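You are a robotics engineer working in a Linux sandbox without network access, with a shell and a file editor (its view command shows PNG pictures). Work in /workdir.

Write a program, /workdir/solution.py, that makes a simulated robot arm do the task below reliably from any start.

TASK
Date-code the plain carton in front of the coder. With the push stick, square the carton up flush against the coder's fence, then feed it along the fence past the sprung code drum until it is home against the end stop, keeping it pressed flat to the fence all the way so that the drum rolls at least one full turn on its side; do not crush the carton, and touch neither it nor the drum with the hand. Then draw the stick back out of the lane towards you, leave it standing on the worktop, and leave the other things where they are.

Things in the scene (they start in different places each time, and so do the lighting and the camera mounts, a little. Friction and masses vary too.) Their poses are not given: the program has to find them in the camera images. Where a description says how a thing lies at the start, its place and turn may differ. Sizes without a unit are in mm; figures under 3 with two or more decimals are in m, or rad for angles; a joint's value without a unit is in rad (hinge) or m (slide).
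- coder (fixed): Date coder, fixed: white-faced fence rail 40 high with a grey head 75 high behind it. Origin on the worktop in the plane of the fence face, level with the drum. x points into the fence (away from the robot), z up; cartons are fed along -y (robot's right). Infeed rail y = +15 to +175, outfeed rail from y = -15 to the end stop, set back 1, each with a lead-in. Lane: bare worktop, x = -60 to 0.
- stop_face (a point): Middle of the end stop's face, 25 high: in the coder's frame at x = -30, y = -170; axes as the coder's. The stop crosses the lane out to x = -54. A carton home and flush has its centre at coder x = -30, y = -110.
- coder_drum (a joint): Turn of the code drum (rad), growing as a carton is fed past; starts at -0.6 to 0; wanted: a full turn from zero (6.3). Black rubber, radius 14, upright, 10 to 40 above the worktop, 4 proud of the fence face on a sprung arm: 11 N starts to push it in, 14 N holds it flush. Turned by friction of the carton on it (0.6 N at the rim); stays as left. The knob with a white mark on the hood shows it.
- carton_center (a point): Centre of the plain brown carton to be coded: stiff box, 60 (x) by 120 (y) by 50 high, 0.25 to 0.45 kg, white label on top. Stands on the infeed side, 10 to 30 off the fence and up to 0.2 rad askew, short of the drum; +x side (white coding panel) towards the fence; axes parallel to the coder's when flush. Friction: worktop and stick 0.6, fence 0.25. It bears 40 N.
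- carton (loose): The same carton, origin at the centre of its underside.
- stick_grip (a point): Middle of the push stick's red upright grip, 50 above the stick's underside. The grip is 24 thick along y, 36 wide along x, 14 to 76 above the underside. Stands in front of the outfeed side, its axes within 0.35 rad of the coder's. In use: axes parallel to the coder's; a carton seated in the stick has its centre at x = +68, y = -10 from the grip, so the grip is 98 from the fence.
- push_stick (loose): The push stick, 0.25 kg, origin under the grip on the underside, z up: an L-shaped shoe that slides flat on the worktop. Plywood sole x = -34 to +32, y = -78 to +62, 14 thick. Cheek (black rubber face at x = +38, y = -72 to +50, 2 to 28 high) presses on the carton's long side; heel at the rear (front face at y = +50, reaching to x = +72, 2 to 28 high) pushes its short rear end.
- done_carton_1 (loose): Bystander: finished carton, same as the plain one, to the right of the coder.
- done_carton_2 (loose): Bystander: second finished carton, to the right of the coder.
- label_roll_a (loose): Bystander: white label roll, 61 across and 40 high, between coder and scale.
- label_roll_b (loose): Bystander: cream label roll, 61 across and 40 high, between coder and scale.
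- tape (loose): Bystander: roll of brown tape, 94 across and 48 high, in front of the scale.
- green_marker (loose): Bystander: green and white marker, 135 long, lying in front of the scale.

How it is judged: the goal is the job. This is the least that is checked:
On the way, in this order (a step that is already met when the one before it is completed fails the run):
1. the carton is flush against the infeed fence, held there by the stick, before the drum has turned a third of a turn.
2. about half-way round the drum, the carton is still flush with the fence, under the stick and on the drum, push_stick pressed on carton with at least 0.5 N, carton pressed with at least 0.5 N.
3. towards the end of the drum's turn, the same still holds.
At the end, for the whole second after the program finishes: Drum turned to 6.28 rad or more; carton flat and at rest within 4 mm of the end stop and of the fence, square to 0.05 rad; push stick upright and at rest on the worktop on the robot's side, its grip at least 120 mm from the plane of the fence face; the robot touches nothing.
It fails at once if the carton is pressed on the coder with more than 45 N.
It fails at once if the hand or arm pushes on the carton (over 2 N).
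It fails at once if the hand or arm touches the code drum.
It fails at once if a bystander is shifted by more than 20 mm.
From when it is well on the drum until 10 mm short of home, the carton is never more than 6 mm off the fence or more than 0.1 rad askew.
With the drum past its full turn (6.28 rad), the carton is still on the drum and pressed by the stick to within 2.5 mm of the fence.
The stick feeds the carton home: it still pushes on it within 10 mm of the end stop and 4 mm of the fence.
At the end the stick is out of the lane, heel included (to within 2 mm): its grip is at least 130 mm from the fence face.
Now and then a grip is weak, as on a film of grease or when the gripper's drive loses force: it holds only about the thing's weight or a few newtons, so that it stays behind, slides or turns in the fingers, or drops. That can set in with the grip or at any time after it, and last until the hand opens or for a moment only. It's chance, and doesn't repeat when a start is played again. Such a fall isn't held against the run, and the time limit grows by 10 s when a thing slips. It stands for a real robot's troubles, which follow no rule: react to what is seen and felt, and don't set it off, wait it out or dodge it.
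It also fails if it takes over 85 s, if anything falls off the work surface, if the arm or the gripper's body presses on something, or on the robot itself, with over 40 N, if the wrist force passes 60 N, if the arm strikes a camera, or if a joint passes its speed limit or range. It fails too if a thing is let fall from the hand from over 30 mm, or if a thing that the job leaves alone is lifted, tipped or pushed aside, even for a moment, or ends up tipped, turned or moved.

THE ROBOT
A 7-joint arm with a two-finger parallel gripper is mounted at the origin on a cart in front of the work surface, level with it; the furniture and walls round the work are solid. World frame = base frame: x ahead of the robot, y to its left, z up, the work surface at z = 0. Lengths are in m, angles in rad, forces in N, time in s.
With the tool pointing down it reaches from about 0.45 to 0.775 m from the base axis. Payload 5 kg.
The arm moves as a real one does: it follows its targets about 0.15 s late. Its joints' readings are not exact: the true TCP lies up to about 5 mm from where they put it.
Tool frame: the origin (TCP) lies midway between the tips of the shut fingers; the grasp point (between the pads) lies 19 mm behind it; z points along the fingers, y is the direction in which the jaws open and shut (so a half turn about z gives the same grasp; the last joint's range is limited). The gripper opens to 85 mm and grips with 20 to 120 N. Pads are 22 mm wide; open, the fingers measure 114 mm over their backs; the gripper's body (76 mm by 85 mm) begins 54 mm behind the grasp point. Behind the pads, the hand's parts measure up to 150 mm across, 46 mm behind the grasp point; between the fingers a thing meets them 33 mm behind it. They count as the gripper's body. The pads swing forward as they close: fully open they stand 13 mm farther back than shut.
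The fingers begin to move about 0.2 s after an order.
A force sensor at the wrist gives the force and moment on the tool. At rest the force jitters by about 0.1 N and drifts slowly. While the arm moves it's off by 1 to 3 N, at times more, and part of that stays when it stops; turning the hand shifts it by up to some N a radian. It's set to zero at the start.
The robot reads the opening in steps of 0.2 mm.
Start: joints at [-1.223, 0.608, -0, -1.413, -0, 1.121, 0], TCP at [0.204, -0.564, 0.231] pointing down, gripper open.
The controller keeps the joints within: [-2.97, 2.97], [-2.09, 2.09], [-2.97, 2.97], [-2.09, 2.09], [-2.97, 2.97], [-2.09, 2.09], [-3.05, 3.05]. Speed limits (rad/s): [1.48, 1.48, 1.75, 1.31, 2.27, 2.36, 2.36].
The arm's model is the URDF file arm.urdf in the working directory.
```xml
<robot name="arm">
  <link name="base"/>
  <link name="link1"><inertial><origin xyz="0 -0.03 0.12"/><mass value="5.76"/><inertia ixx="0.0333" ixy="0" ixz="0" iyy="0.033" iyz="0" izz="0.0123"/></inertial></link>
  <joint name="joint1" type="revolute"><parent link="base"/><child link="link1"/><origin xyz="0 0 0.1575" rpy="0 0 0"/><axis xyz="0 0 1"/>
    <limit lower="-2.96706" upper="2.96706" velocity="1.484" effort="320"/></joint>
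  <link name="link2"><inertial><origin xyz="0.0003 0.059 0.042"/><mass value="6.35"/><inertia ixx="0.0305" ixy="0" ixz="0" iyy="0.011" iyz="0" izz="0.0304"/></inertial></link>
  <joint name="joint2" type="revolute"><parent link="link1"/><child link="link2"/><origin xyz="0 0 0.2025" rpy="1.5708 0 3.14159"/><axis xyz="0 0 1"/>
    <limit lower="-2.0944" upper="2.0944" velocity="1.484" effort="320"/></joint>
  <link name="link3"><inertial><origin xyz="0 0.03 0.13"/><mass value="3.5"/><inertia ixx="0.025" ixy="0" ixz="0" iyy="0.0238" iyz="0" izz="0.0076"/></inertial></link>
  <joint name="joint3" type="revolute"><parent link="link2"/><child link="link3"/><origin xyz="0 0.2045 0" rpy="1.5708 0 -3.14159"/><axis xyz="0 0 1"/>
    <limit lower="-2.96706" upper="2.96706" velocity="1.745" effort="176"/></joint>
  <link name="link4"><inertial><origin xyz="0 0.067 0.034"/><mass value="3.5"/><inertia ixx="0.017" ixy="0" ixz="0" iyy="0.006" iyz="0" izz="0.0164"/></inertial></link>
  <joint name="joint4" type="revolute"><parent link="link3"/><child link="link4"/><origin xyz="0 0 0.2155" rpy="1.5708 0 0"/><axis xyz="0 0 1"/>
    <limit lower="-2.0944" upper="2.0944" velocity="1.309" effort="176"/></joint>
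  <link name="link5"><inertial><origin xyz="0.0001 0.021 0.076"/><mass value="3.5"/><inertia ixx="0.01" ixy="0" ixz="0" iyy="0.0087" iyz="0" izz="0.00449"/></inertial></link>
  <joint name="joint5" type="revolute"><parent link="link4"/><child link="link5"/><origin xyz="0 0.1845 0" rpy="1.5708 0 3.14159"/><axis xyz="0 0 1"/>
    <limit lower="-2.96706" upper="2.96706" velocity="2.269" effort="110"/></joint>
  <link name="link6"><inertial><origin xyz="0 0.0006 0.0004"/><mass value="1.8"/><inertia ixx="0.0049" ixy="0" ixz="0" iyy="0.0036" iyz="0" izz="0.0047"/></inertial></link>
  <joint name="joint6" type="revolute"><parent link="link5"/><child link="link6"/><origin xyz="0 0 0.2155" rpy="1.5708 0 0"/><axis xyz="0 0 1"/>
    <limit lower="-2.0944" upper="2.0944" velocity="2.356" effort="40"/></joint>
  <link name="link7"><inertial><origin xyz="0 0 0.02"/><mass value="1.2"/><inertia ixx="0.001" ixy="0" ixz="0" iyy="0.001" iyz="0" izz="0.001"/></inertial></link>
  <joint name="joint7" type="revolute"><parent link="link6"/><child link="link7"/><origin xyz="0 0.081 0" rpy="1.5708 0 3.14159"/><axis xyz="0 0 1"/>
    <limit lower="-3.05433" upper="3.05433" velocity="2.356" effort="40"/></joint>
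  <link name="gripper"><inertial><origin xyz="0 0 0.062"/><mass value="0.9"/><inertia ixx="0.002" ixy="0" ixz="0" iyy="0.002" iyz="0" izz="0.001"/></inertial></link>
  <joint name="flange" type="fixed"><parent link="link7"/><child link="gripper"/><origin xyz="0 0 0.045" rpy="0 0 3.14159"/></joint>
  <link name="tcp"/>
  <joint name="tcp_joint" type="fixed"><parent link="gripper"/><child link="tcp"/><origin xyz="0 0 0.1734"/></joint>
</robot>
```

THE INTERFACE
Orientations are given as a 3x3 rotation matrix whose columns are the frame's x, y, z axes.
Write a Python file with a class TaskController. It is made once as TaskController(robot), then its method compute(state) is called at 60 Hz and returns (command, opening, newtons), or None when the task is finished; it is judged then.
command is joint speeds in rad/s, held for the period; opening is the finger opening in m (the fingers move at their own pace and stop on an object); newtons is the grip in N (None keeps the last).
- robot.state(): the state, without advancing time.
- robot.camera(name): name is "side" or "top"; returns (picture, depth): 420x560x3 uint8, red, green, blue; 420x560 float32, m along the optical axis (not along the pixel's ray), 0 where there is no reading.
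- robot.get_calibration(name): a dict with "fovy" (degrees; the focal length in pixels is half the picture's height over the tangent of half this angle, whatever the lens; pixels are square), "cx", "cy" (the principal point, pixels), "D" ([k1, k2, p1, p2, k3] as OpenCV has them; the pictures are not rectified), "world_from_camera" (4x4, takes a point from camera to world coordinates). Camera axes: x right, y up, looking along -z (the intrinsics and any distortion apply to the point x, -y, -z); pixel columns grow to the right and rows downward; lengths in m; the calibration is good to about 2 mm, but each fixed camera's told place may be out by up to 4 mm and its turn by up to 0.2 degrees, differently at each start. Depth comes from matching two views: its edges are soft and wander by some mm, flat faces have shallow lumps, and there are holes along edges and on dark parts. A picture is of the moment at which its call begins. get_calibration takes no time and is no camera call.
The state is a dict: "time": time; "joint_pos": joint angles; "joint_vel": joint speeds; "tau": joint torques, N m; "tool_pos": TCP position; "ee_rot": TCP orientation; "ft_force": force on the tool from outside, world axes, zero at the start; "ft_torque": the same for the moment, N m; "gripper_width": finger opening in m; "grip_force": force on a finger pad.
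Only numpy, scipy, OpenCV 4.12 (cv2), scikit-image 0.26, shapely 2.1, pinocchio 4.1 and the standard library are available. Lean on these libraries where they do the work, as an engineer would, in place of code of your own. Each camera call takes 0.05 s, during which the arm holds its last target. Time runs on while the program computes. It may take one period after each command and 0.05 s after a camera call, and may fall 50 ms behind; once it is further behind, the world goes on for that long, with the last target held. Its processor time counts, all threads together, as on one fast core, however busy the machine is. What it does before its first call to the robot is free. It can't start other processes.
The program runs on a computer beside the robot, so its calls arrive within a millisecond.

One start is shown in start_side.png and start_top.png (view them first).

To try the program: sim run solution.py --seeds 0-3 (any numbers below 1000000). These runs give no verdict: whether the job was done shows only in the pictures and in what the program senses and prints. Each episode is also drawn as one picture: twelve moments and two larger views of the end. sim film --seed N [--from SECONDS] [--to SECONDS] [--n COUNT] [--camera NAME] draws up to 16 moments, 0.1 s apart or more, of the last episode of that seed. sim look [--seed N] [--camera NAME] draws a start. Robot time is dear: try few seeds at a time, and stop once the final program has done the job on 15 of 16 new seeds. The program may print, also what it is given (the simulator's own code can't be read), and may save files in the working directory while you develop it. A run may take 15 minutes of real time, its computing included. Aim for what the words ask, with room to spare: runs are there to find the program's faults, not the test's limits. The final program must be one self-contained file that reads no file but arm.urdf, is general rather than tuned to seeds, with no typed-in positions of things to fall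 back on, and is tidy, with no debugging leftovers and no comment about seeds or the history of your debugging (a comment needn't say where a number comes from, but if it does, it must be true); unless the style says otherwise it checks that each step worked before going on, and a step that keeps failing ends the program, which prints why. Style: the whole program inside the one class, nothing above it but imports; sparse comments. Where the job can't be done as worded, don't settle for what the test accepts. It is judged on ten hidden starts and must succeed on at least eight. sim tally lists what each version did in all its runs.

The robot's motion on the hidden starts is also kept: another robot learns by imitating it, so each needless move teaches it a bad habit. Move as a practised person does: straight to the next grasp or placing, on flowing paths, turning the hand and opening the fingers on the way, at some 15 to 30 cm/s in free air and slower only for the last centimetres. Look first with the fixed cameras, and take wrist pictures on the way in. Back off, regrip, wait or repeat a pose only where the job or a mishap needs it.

View /workdir/start_side.png

View /workdir/start_top.png

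```bash
cd /workdir; ls -la; sim --help; sim run --help; nproc; python -V
```

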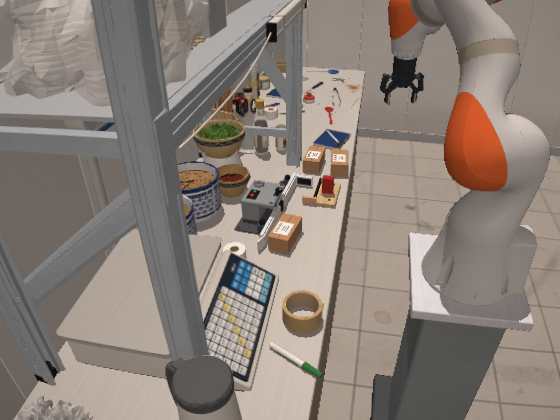

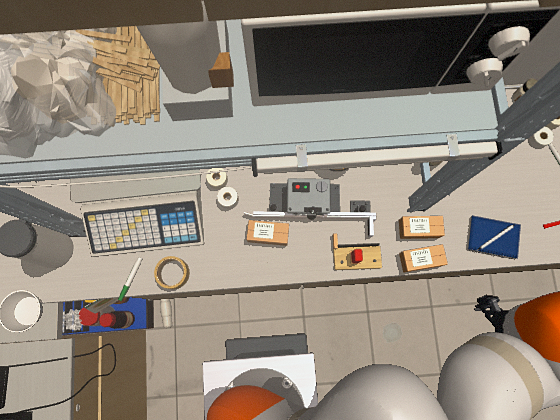

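```text
total 768
drwxr-xr-x  3 agent agent   4096 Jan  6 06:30 .
drwxr-xr-x 23 root  root    4096 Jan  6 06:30 ..
-rw-r--r--  1 agent agent   3293 Jan  1  1970 arm.urdf
drwxr-xr-x  2 agent agent   4096 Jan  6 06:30 pics
-rw-r--r--  1 agent agent 342757 Jan  1  1970 start_side.png
-rw-r--r--  1 agent agent 422744 Jan  1  1970 start_top.png
usage: sim [-h] {run,look,film,tally} ...

positional arguments:
  {run,look,film,tally}

options:
  -h, --help            show this help message and exit
usage: sim run [-h] [--seeds SEEDS] [--film] program

positional arguments:
  program

options:
  -h, --help     show this help message and exit
  --seeds SEEDS
  --film
4
Python 3.13.15
```

```bash
cd /workdir; sim look --help; sim film --help; mkdir -p data; cat > probe.py <<'E'
import numpy as np, pickle, time, os
class TaskController:
    def __init__(s, robot):
        s.r=robot
    def compute(s, st):
        d={'state':st}
        for n in ('top','side'):
            d[n]=[s.r.camera(n) for _ in range(3)]
            d[n+'_cal']=s.r.get_calibration(n)
        k=len(os.listdir('data'))
        pickle.dump(d,open(f'data/d{k}.pkl','wb'))
        print(k)
        if k==0: print(st,d['top_cal'],d['side_cal'])
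        return None
E
sim run probe.py --seeds 0-5; ls data pics
```

```text
usage: sim look [-h] [--seed SEED] [--camera CAMERA]

options:
  -h, --help       show this help message and exit
  --seed SEED
  --camera CAMERA
usage: sim film [-h] [--seed SEED] [--from START] [--to STOP] [--n N]
                [--camera CAMERA]

options:
  -h, --help       show this help message and exit
  --seed SEED
  --from START
  --to STOP
  --n N
  --camera CAMERA
seed 0: ran (1.6 s)
  peaks (forces smoothed over 0.04 s; joint_speed as a share of its limit): {'wrist_N': 0.04, 'joint_speed': 0.0}
  printed:
    1
seed 1: ran (1.6 s)
  peaks (forces smoothed over 0.04 s; joint_speed as a share of its limit): {'wrist_N': 0.04, 'joint_speed': 0.0}
  printed:
    0
    {'time': 0.0, 'joint_pos': array([-1.22299669e+00,  6.07808721e-01,  3.58205646e-06, -1.41321251e+00,
            5.33874622e-06,  1.12061119e+00, -7.88764699e-06]), 'joint_vel': array([-0.00140896,  0.0001107 ,  0.00167836,  0.00123908,  0.00085204,
            0.00028353,  0.00079877]), 'tau': array([-7.79829962e-03, -5.82060007e+01, -5.21158392e-01,  2.38500068e+01,
           -6.35650112e-01,  2.65820616e-02,  8.69735053e-03]), 'tool_pos': array([ 0.2044935 , -0.56405234,  0.23131136]), 'ee_rot': array([[ 3.40838012e-01, -9.40122040e-01, -7.11509987e-06],
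           [-9.40122039e-01, -3.40838012e-01,  3.97306540e-05],
           [-3.97767600e-05, -6.85265492e-06, -9.99999999e-01]]), 'ft_force': array([0., 0., 0.]), 'ft_torque': array([ 0.00422879, -0.00967527,  0.00286253]), 'grip_force': 0.0, 'gripper_width': 0.08544} {'fovy': 49.20050635338492, 'cx': 282.3694582040618, 'cy': 208.6671917622628, 'D': array([-0.00123431,  0.        ,  0.        ,  0.        ,  0.        ]), 'world_from_camera': array([[-0.01907726,  0.98308443, -0.18215668,  0.28228564],
           [-0.99980754, -0.01792402,  0.00797533, -0.08632142],
           [ 0.00457544,  0.18227377,  0.98323717,  1.34682089],
           [ 0.        ,  0.        ,  0.        ,  1.        ]])} {'fovy': 49.467114700149835, 'cx': 275.56369971464517, 'cy': 212.27559378883842, 'D': array([-0.1522194,  0.       ,  0.       ,  0.       ,  0.       ]), 'world_from_camera': array([[-0.97971668,  0.10764128, -0.1690224 ,  0.30070693],
           [-0.20025632, -0.55645949,  0.80638095,  0.98080352],
           [-0.00725424,  0.82387268,  0.56672849,  0.82274997],
           [ 0.        ,  0.        ,  0.        ,  1.        ]])}
seed 2: ran (1.6 s)
  peaks (forces smoothed over 0.04 s; joint_speed as a share of its limit): {'wrist_N': 0.04, 'joint_speed': 0.0}
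  printed:
    2
seed 3: ran (1.6 s)
  peaks (forces smoothed over 0.04 s; joint_speed as a share of its limit): {'wrist_N': 0.04, 'joint_speed': 0.0}
  printed:
    3
seed 4: ran (1.6 s)
  peaks (forces smoothed over 0.04 s; joint_speed as a share of its limit): {'wrist_N': 0.04, 'joint_speed': 0.0}
  printed:
    5
seed 5: ran (1.6 s)
  peaks (forces smoothed over 0.04 s; joint_speed as a share of its limit): {'wrist_N': 0.04, 'joint_speed': 0.0}
  printed:
    4
6 run
data:
d0.pkl
d1.pkl
d2.pkl
d3.pkl
d4.pkl
d5.pkl

pics:
```

```bash
cd /workdir; cat > viz.py <<'E'
import pickle,cv2,numpy as np
def cloud(dep,c):
    h,w=dep.shape; f=h/2/np.tan(np.radians(c['fovy'])/2)
    K=np.array([[f,0,c['cx']],[0,f,c['cy']],[0,0,1]])
    u,v=np.meshgrid(np.arange(w),np.arange(h))
    n=cv2.undistortPoints(np.stack([u,v],-1).reshape(-1,1,2).astype(float),K,c['D']).reshape(h,w,2)
    P=np.stack([n[...,0]*dep,-n[...,1]*dep,-dep],-1)
    T=c['world_from_camera']; return P@T[:3,:3].T+T[:3,3]
if __name__=='__main__':
  rows=[];rs=[]
  for k in range(6):
    d=pickle.load(open(f'data/d{k}.pkl','rb'))
    for n,(y0,y1,x0,x1),R in (('top',(160,300,210,470),rows),('side',(130,280,200,380),rs)):
        im,dep=d[n][0]; P=cloud(dep,d[n+'_cal'])
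        z=cv2.applyColorMap(np.clip((P[...,2]+.01)/.1*255,0,255).astype(np.uint8),cv2.COLORMAP_TURBO); z[dep==0]=0
        a=np.hstack([im[y0:y1,x0:x1,::-1],z[y0:y1,x0:x1]])
        R.append(cv2.resize(a,None,fx=4,fy=4,interpolation=cv2.INTER_NEAREST))
  cv2.imwrite('t1.png',np.vstack(rows[:3]));cv2.imwrite('t2.png',np.vstack(rows[3:]));cv2.imwrite('s1.png',np.vstack(rs[:3]))
E
python viz.py
```

View /workdir/t1.png

View /workdir/t2.png

View /workdir/s1.png

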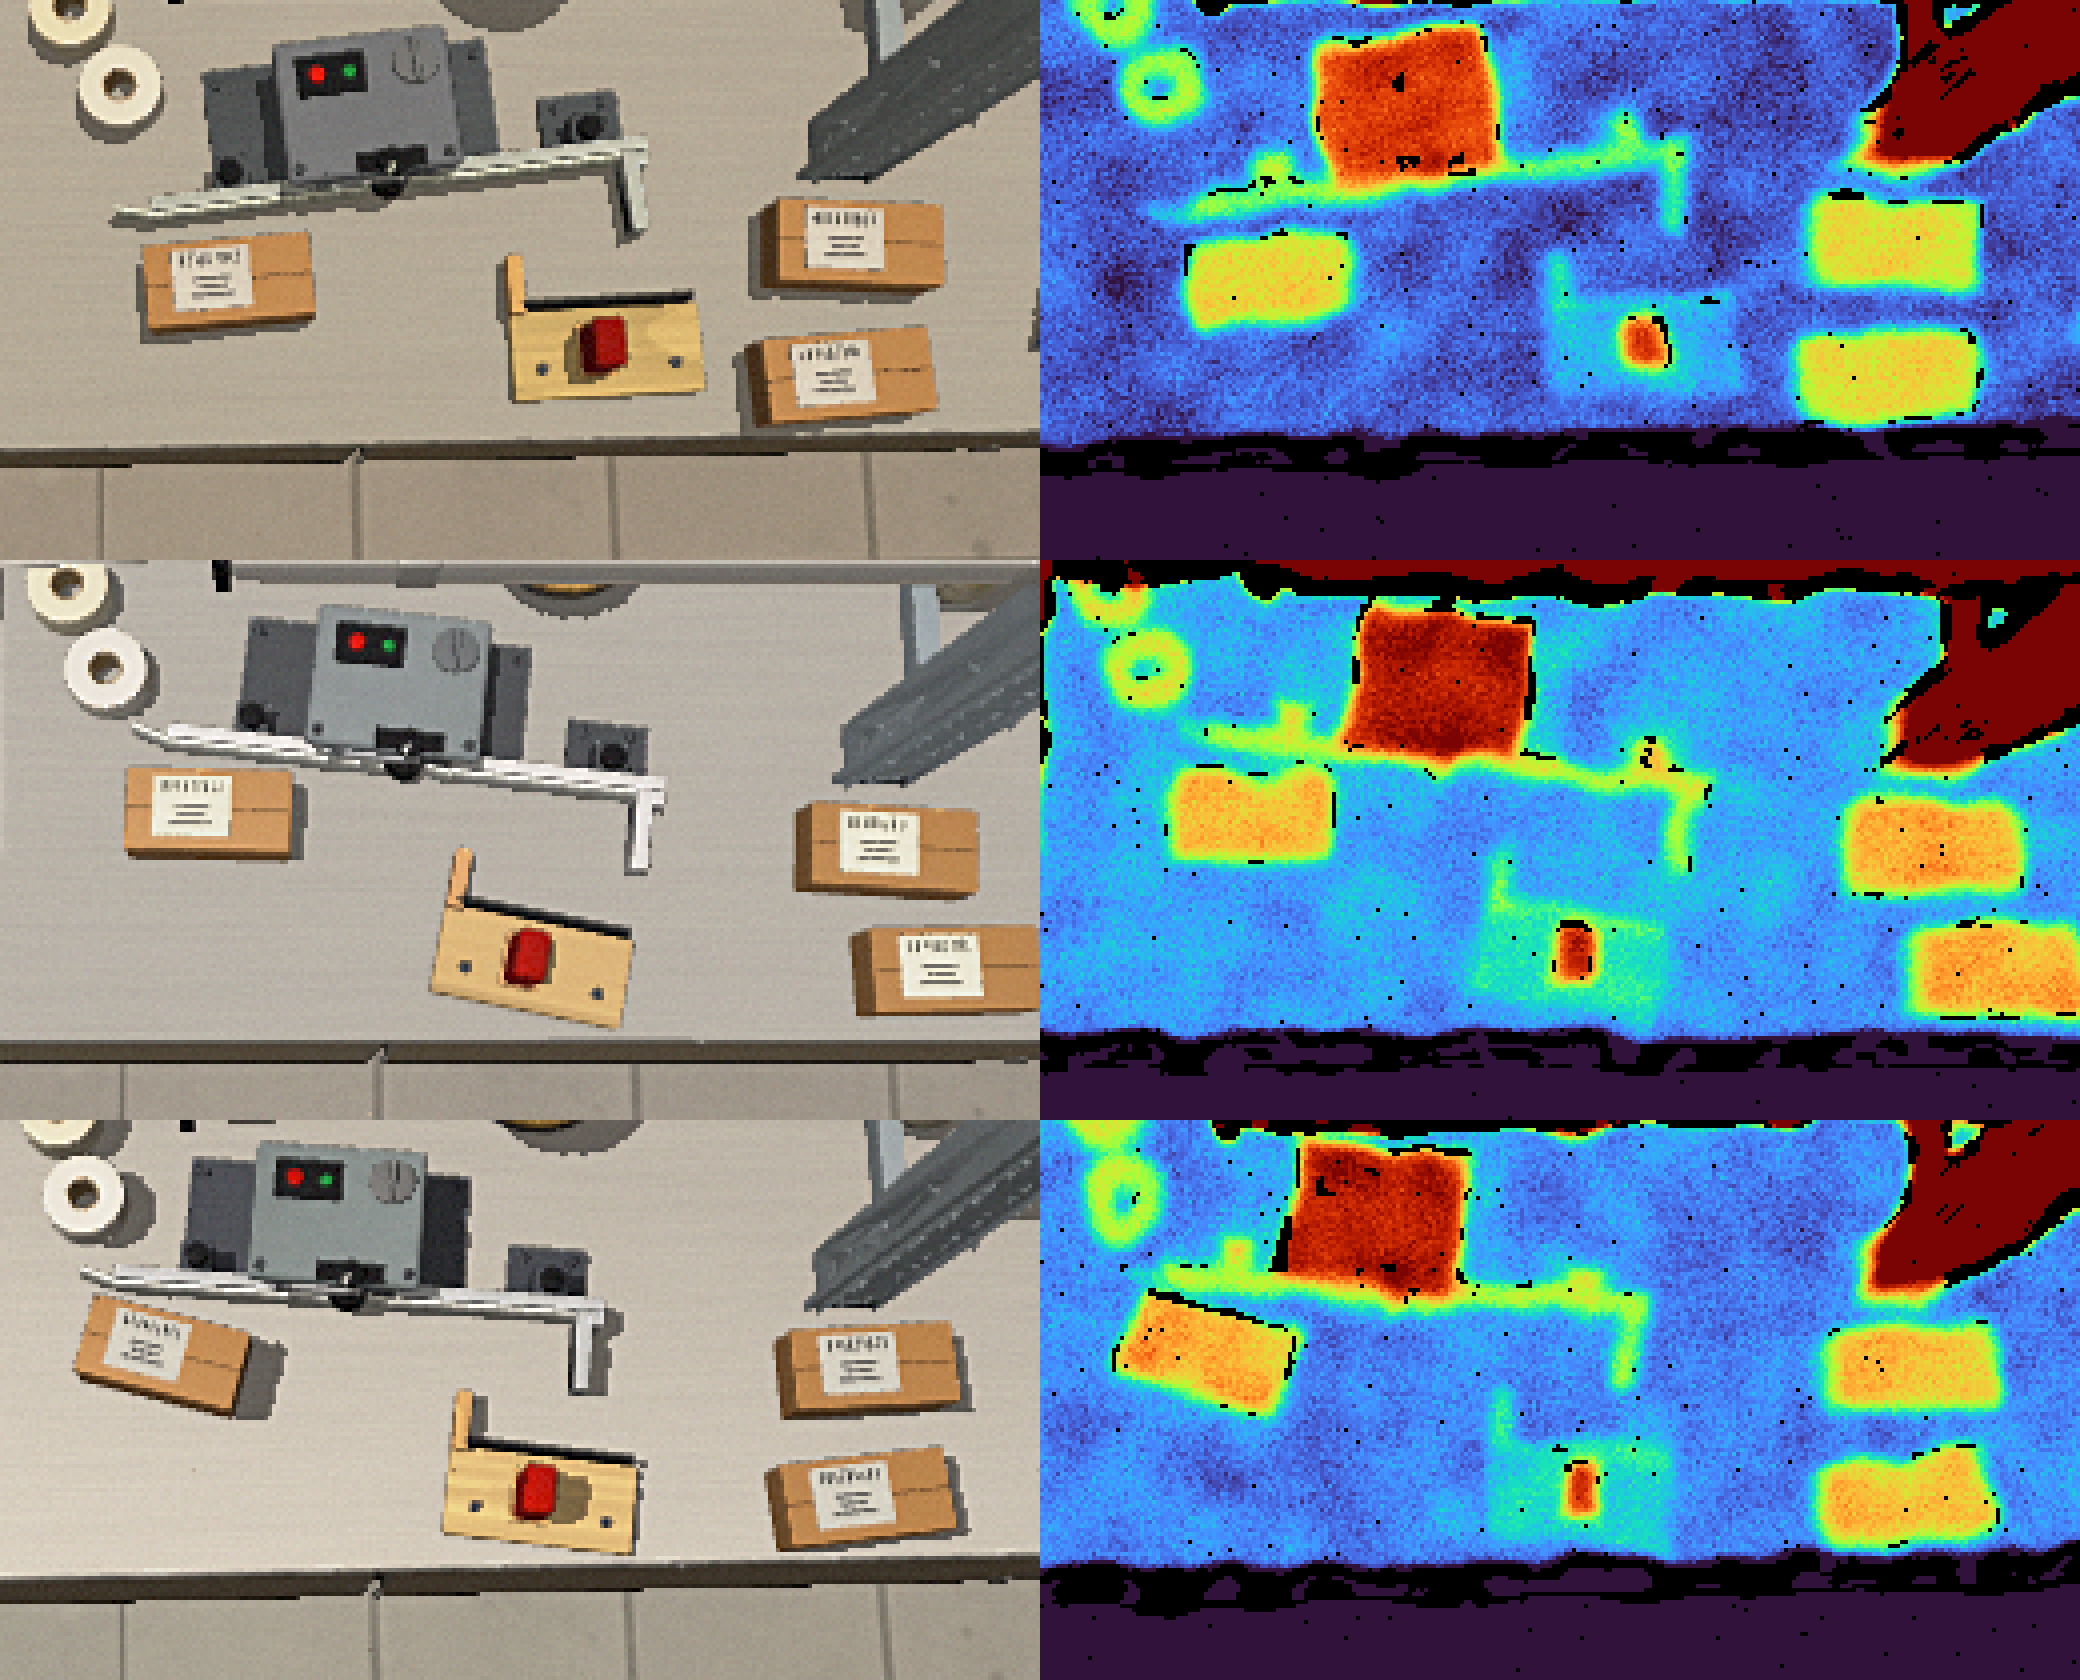

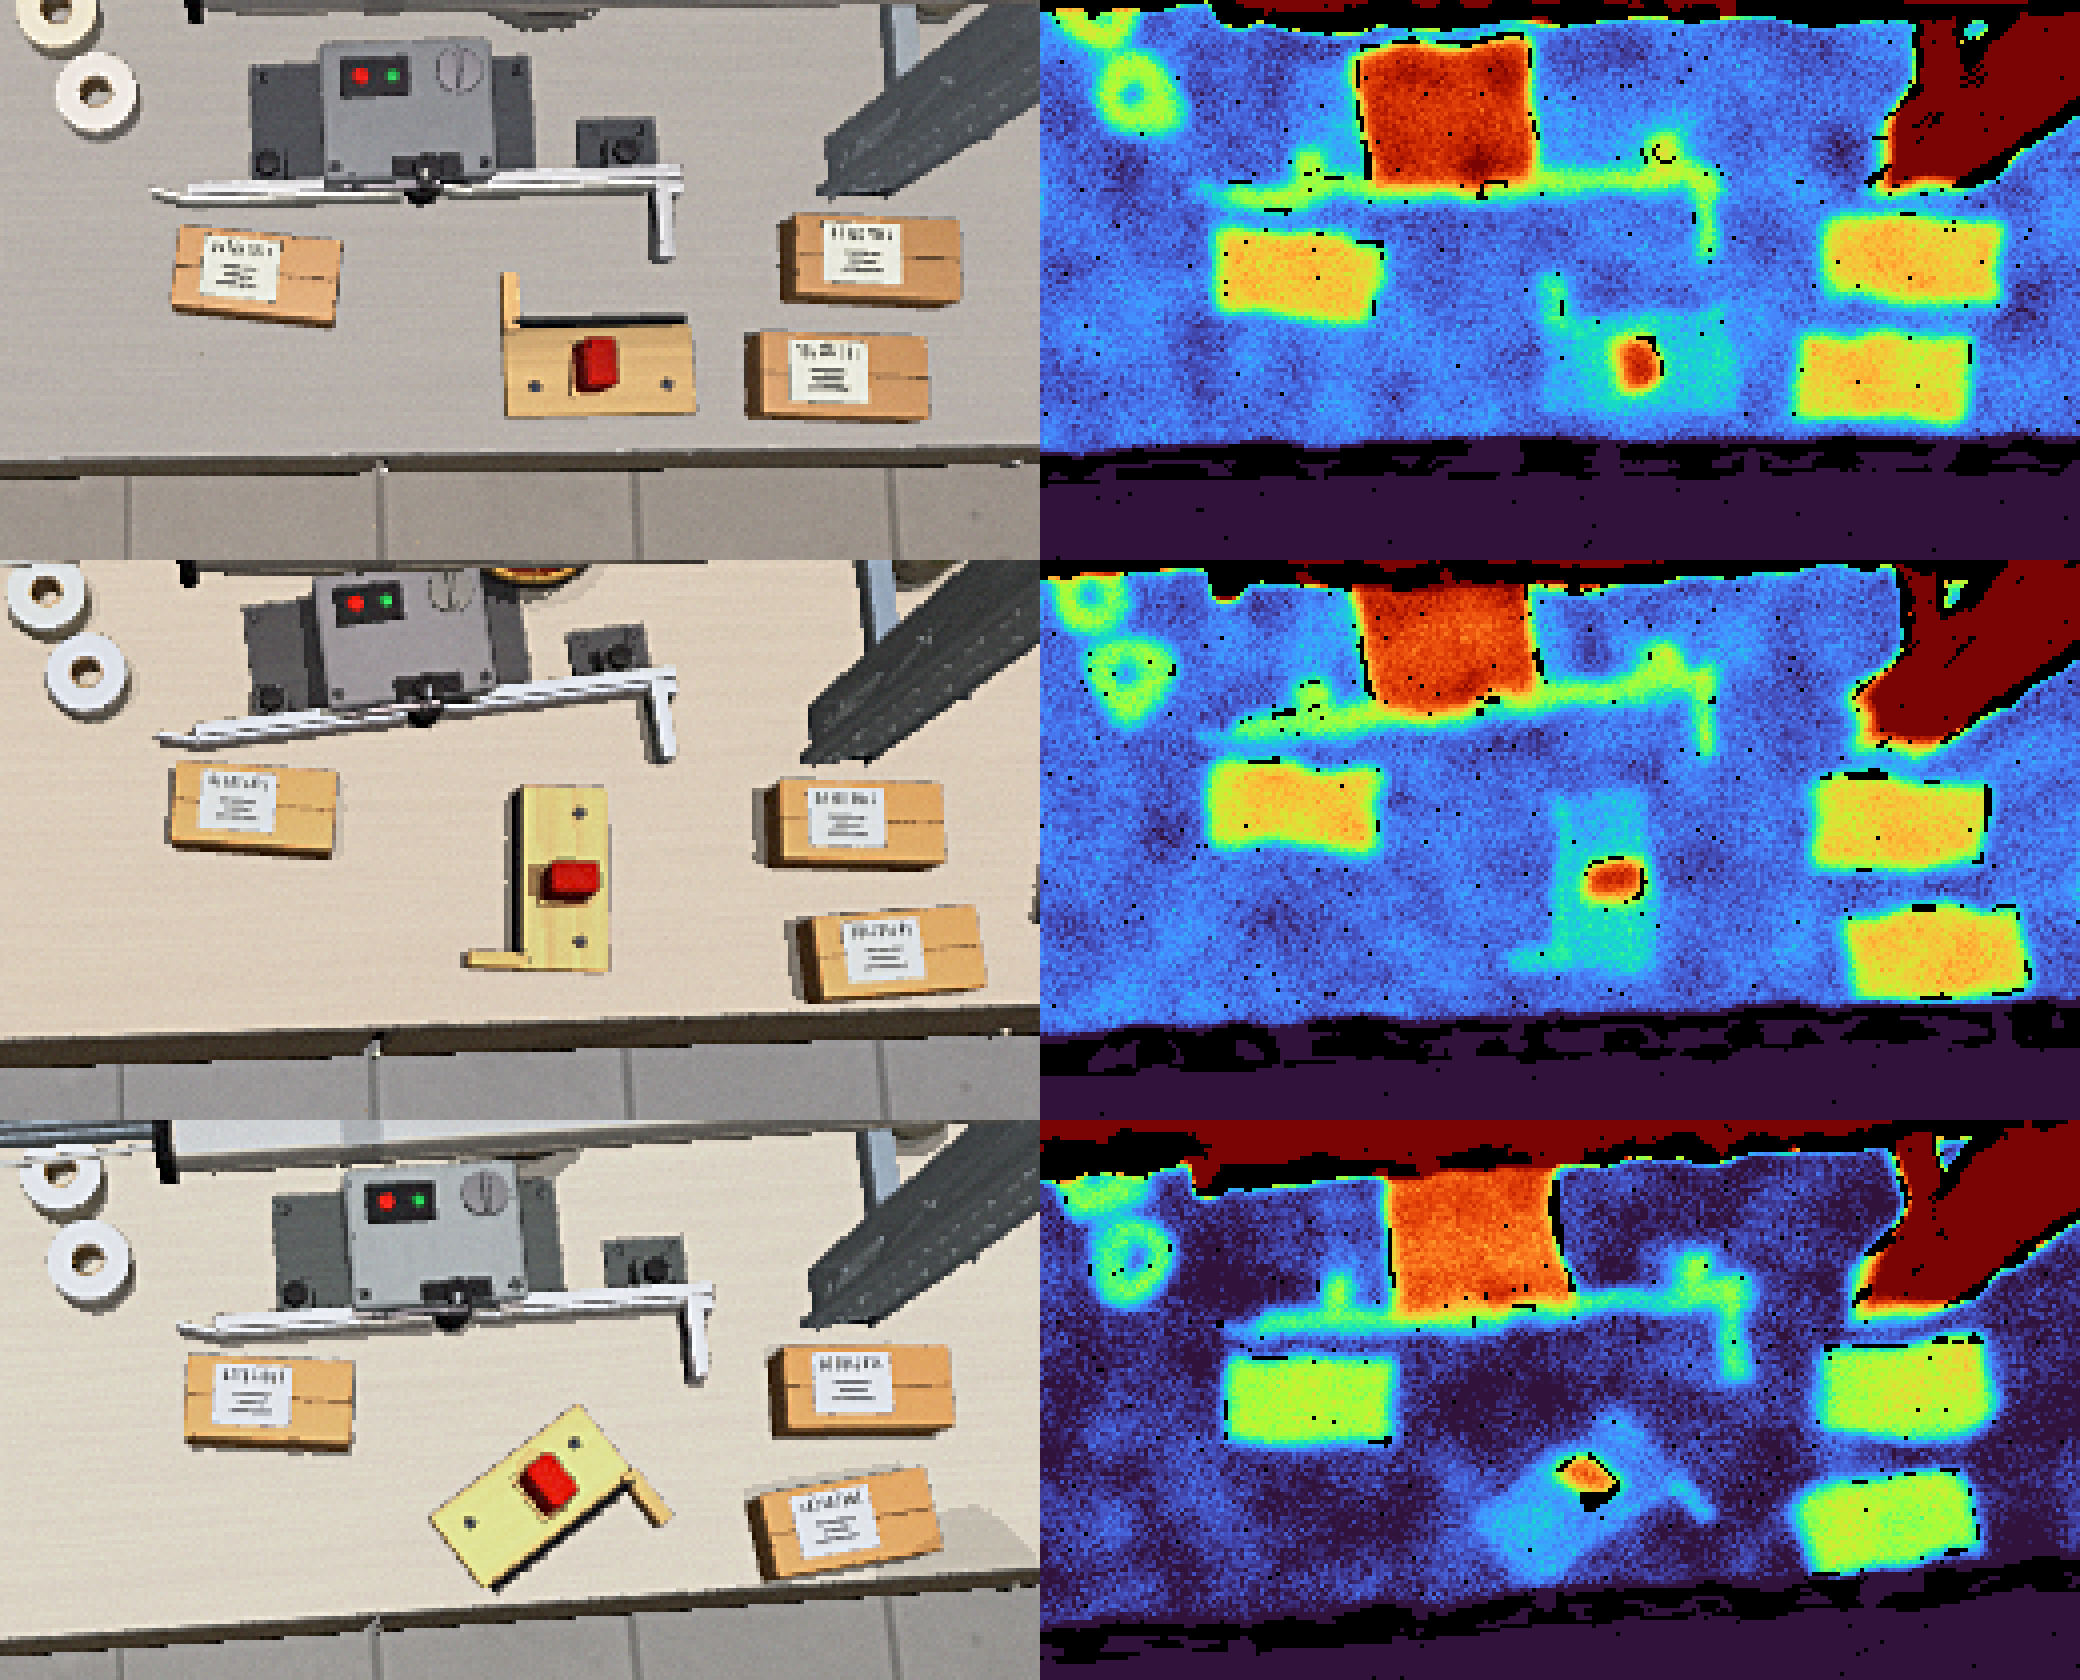

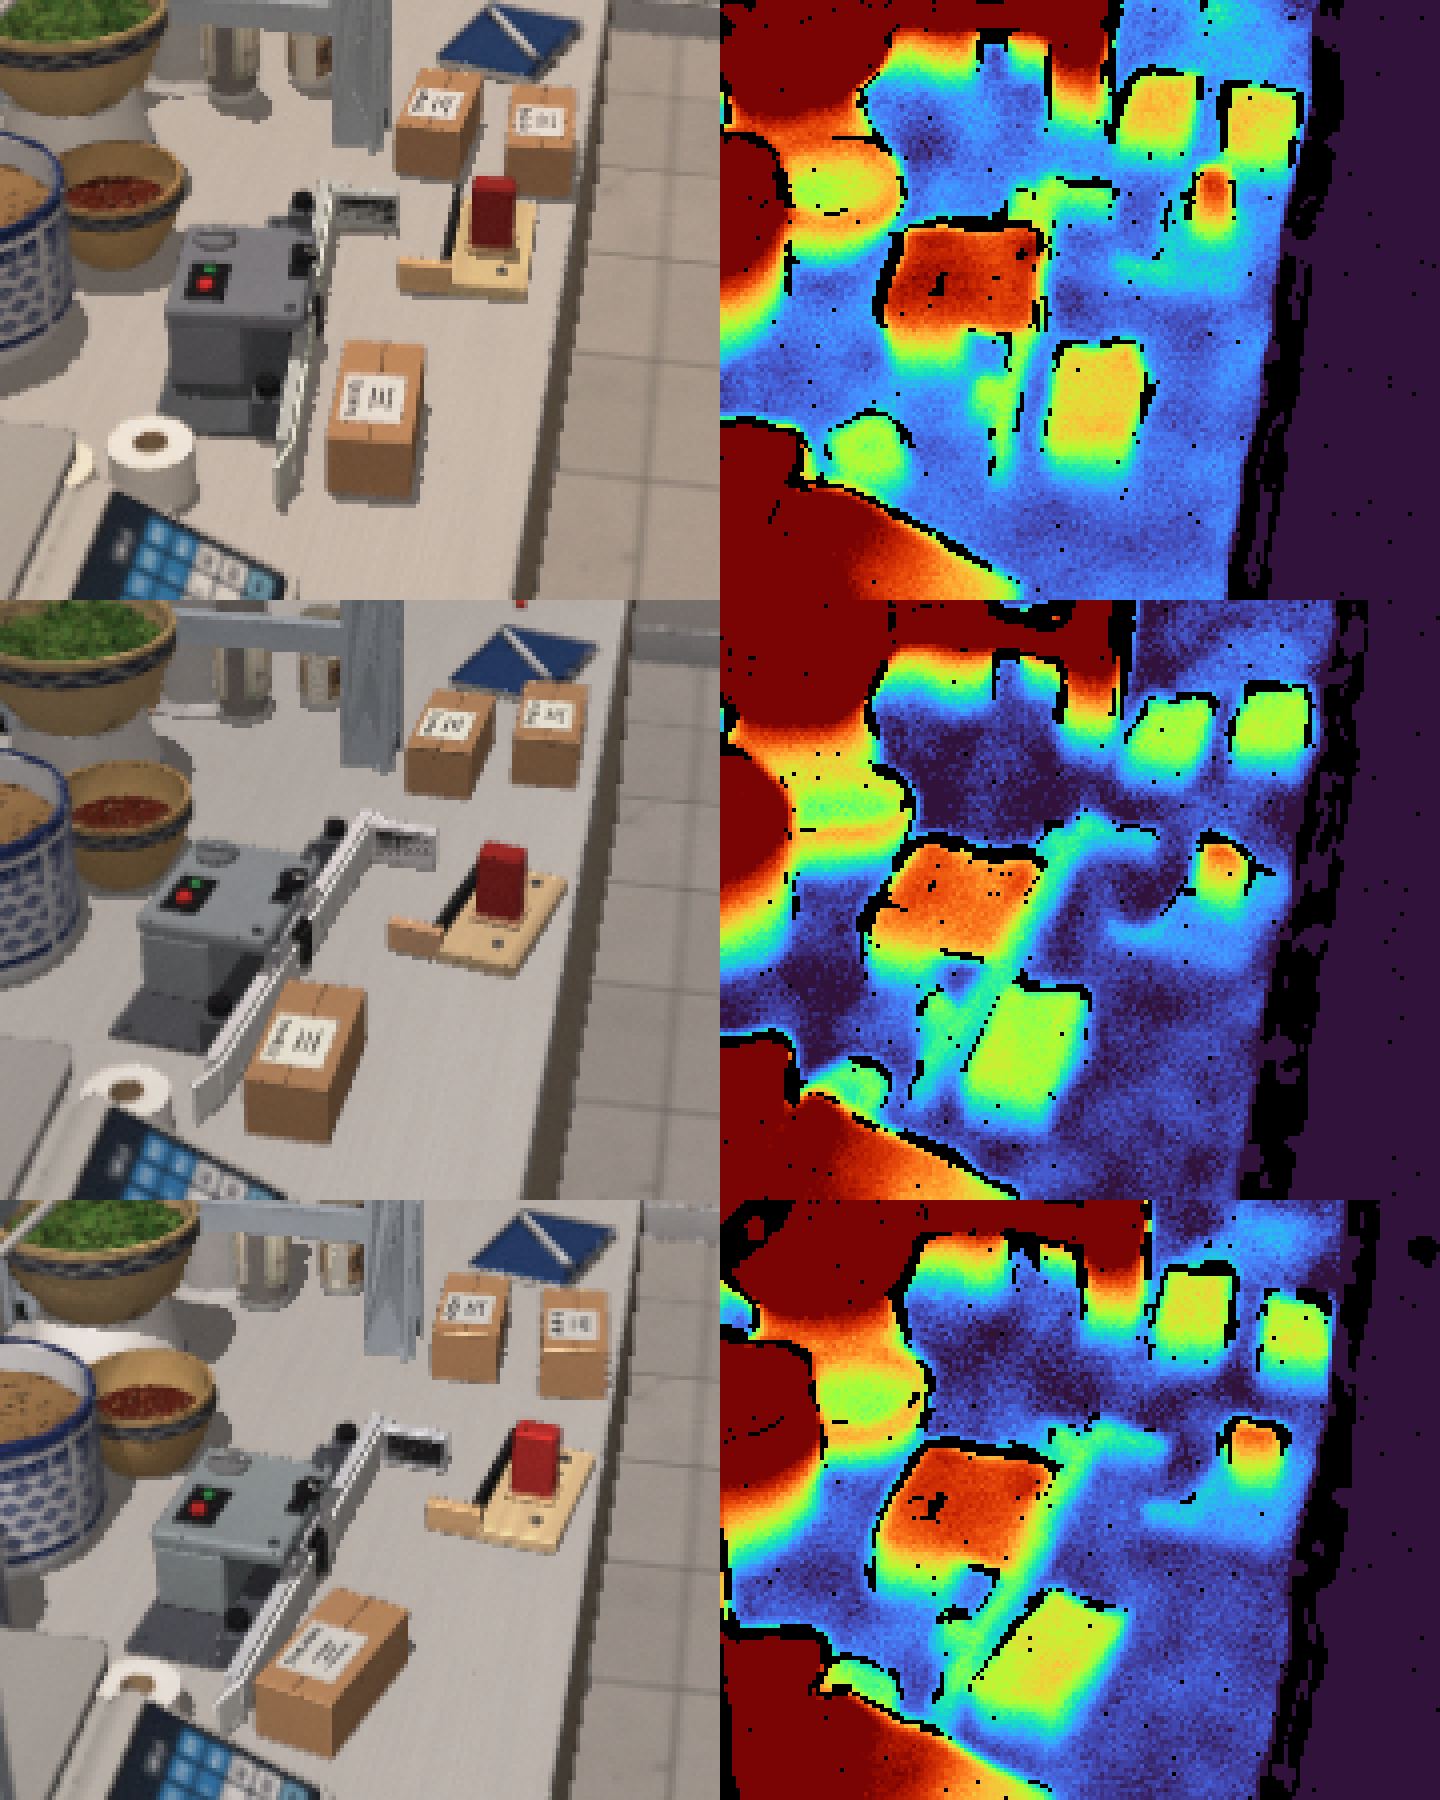

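```bash
cd /workdir; sim look --seed 6 --camera top; ls pics; time (for i in $(seq 7 45); do sim look --seed $i --camera top >/dev/null; done); ls pics | head -50
```

```text
picture: /workdir/pics/look_1.png
look_1.png
look_1.png
look_10.png
look_11.png
look_12.png
look_13.png
look_14.png
look_15.png
look_16.png
look_17.png
look_18.png
look_19.png
look_2.png
look_20.png
look_21.png
look_22.png
look_23.png
look_24.png
look_25.png
look_26.png
look_27.png
look_28.png
look_29.png
look_3.png
look_30.png
look_31.png
look_32.png
look_33.png
look_34.png
look_35.png
look_36.png
look_37.png
look_38.png
look_39.png
look_4.png
look_40.png
look_5.png
look_6.png
look_7.png
look_8.png
look_9.png

real	2m49.732s
user	0m1.417s
sys	0m0.367s
```

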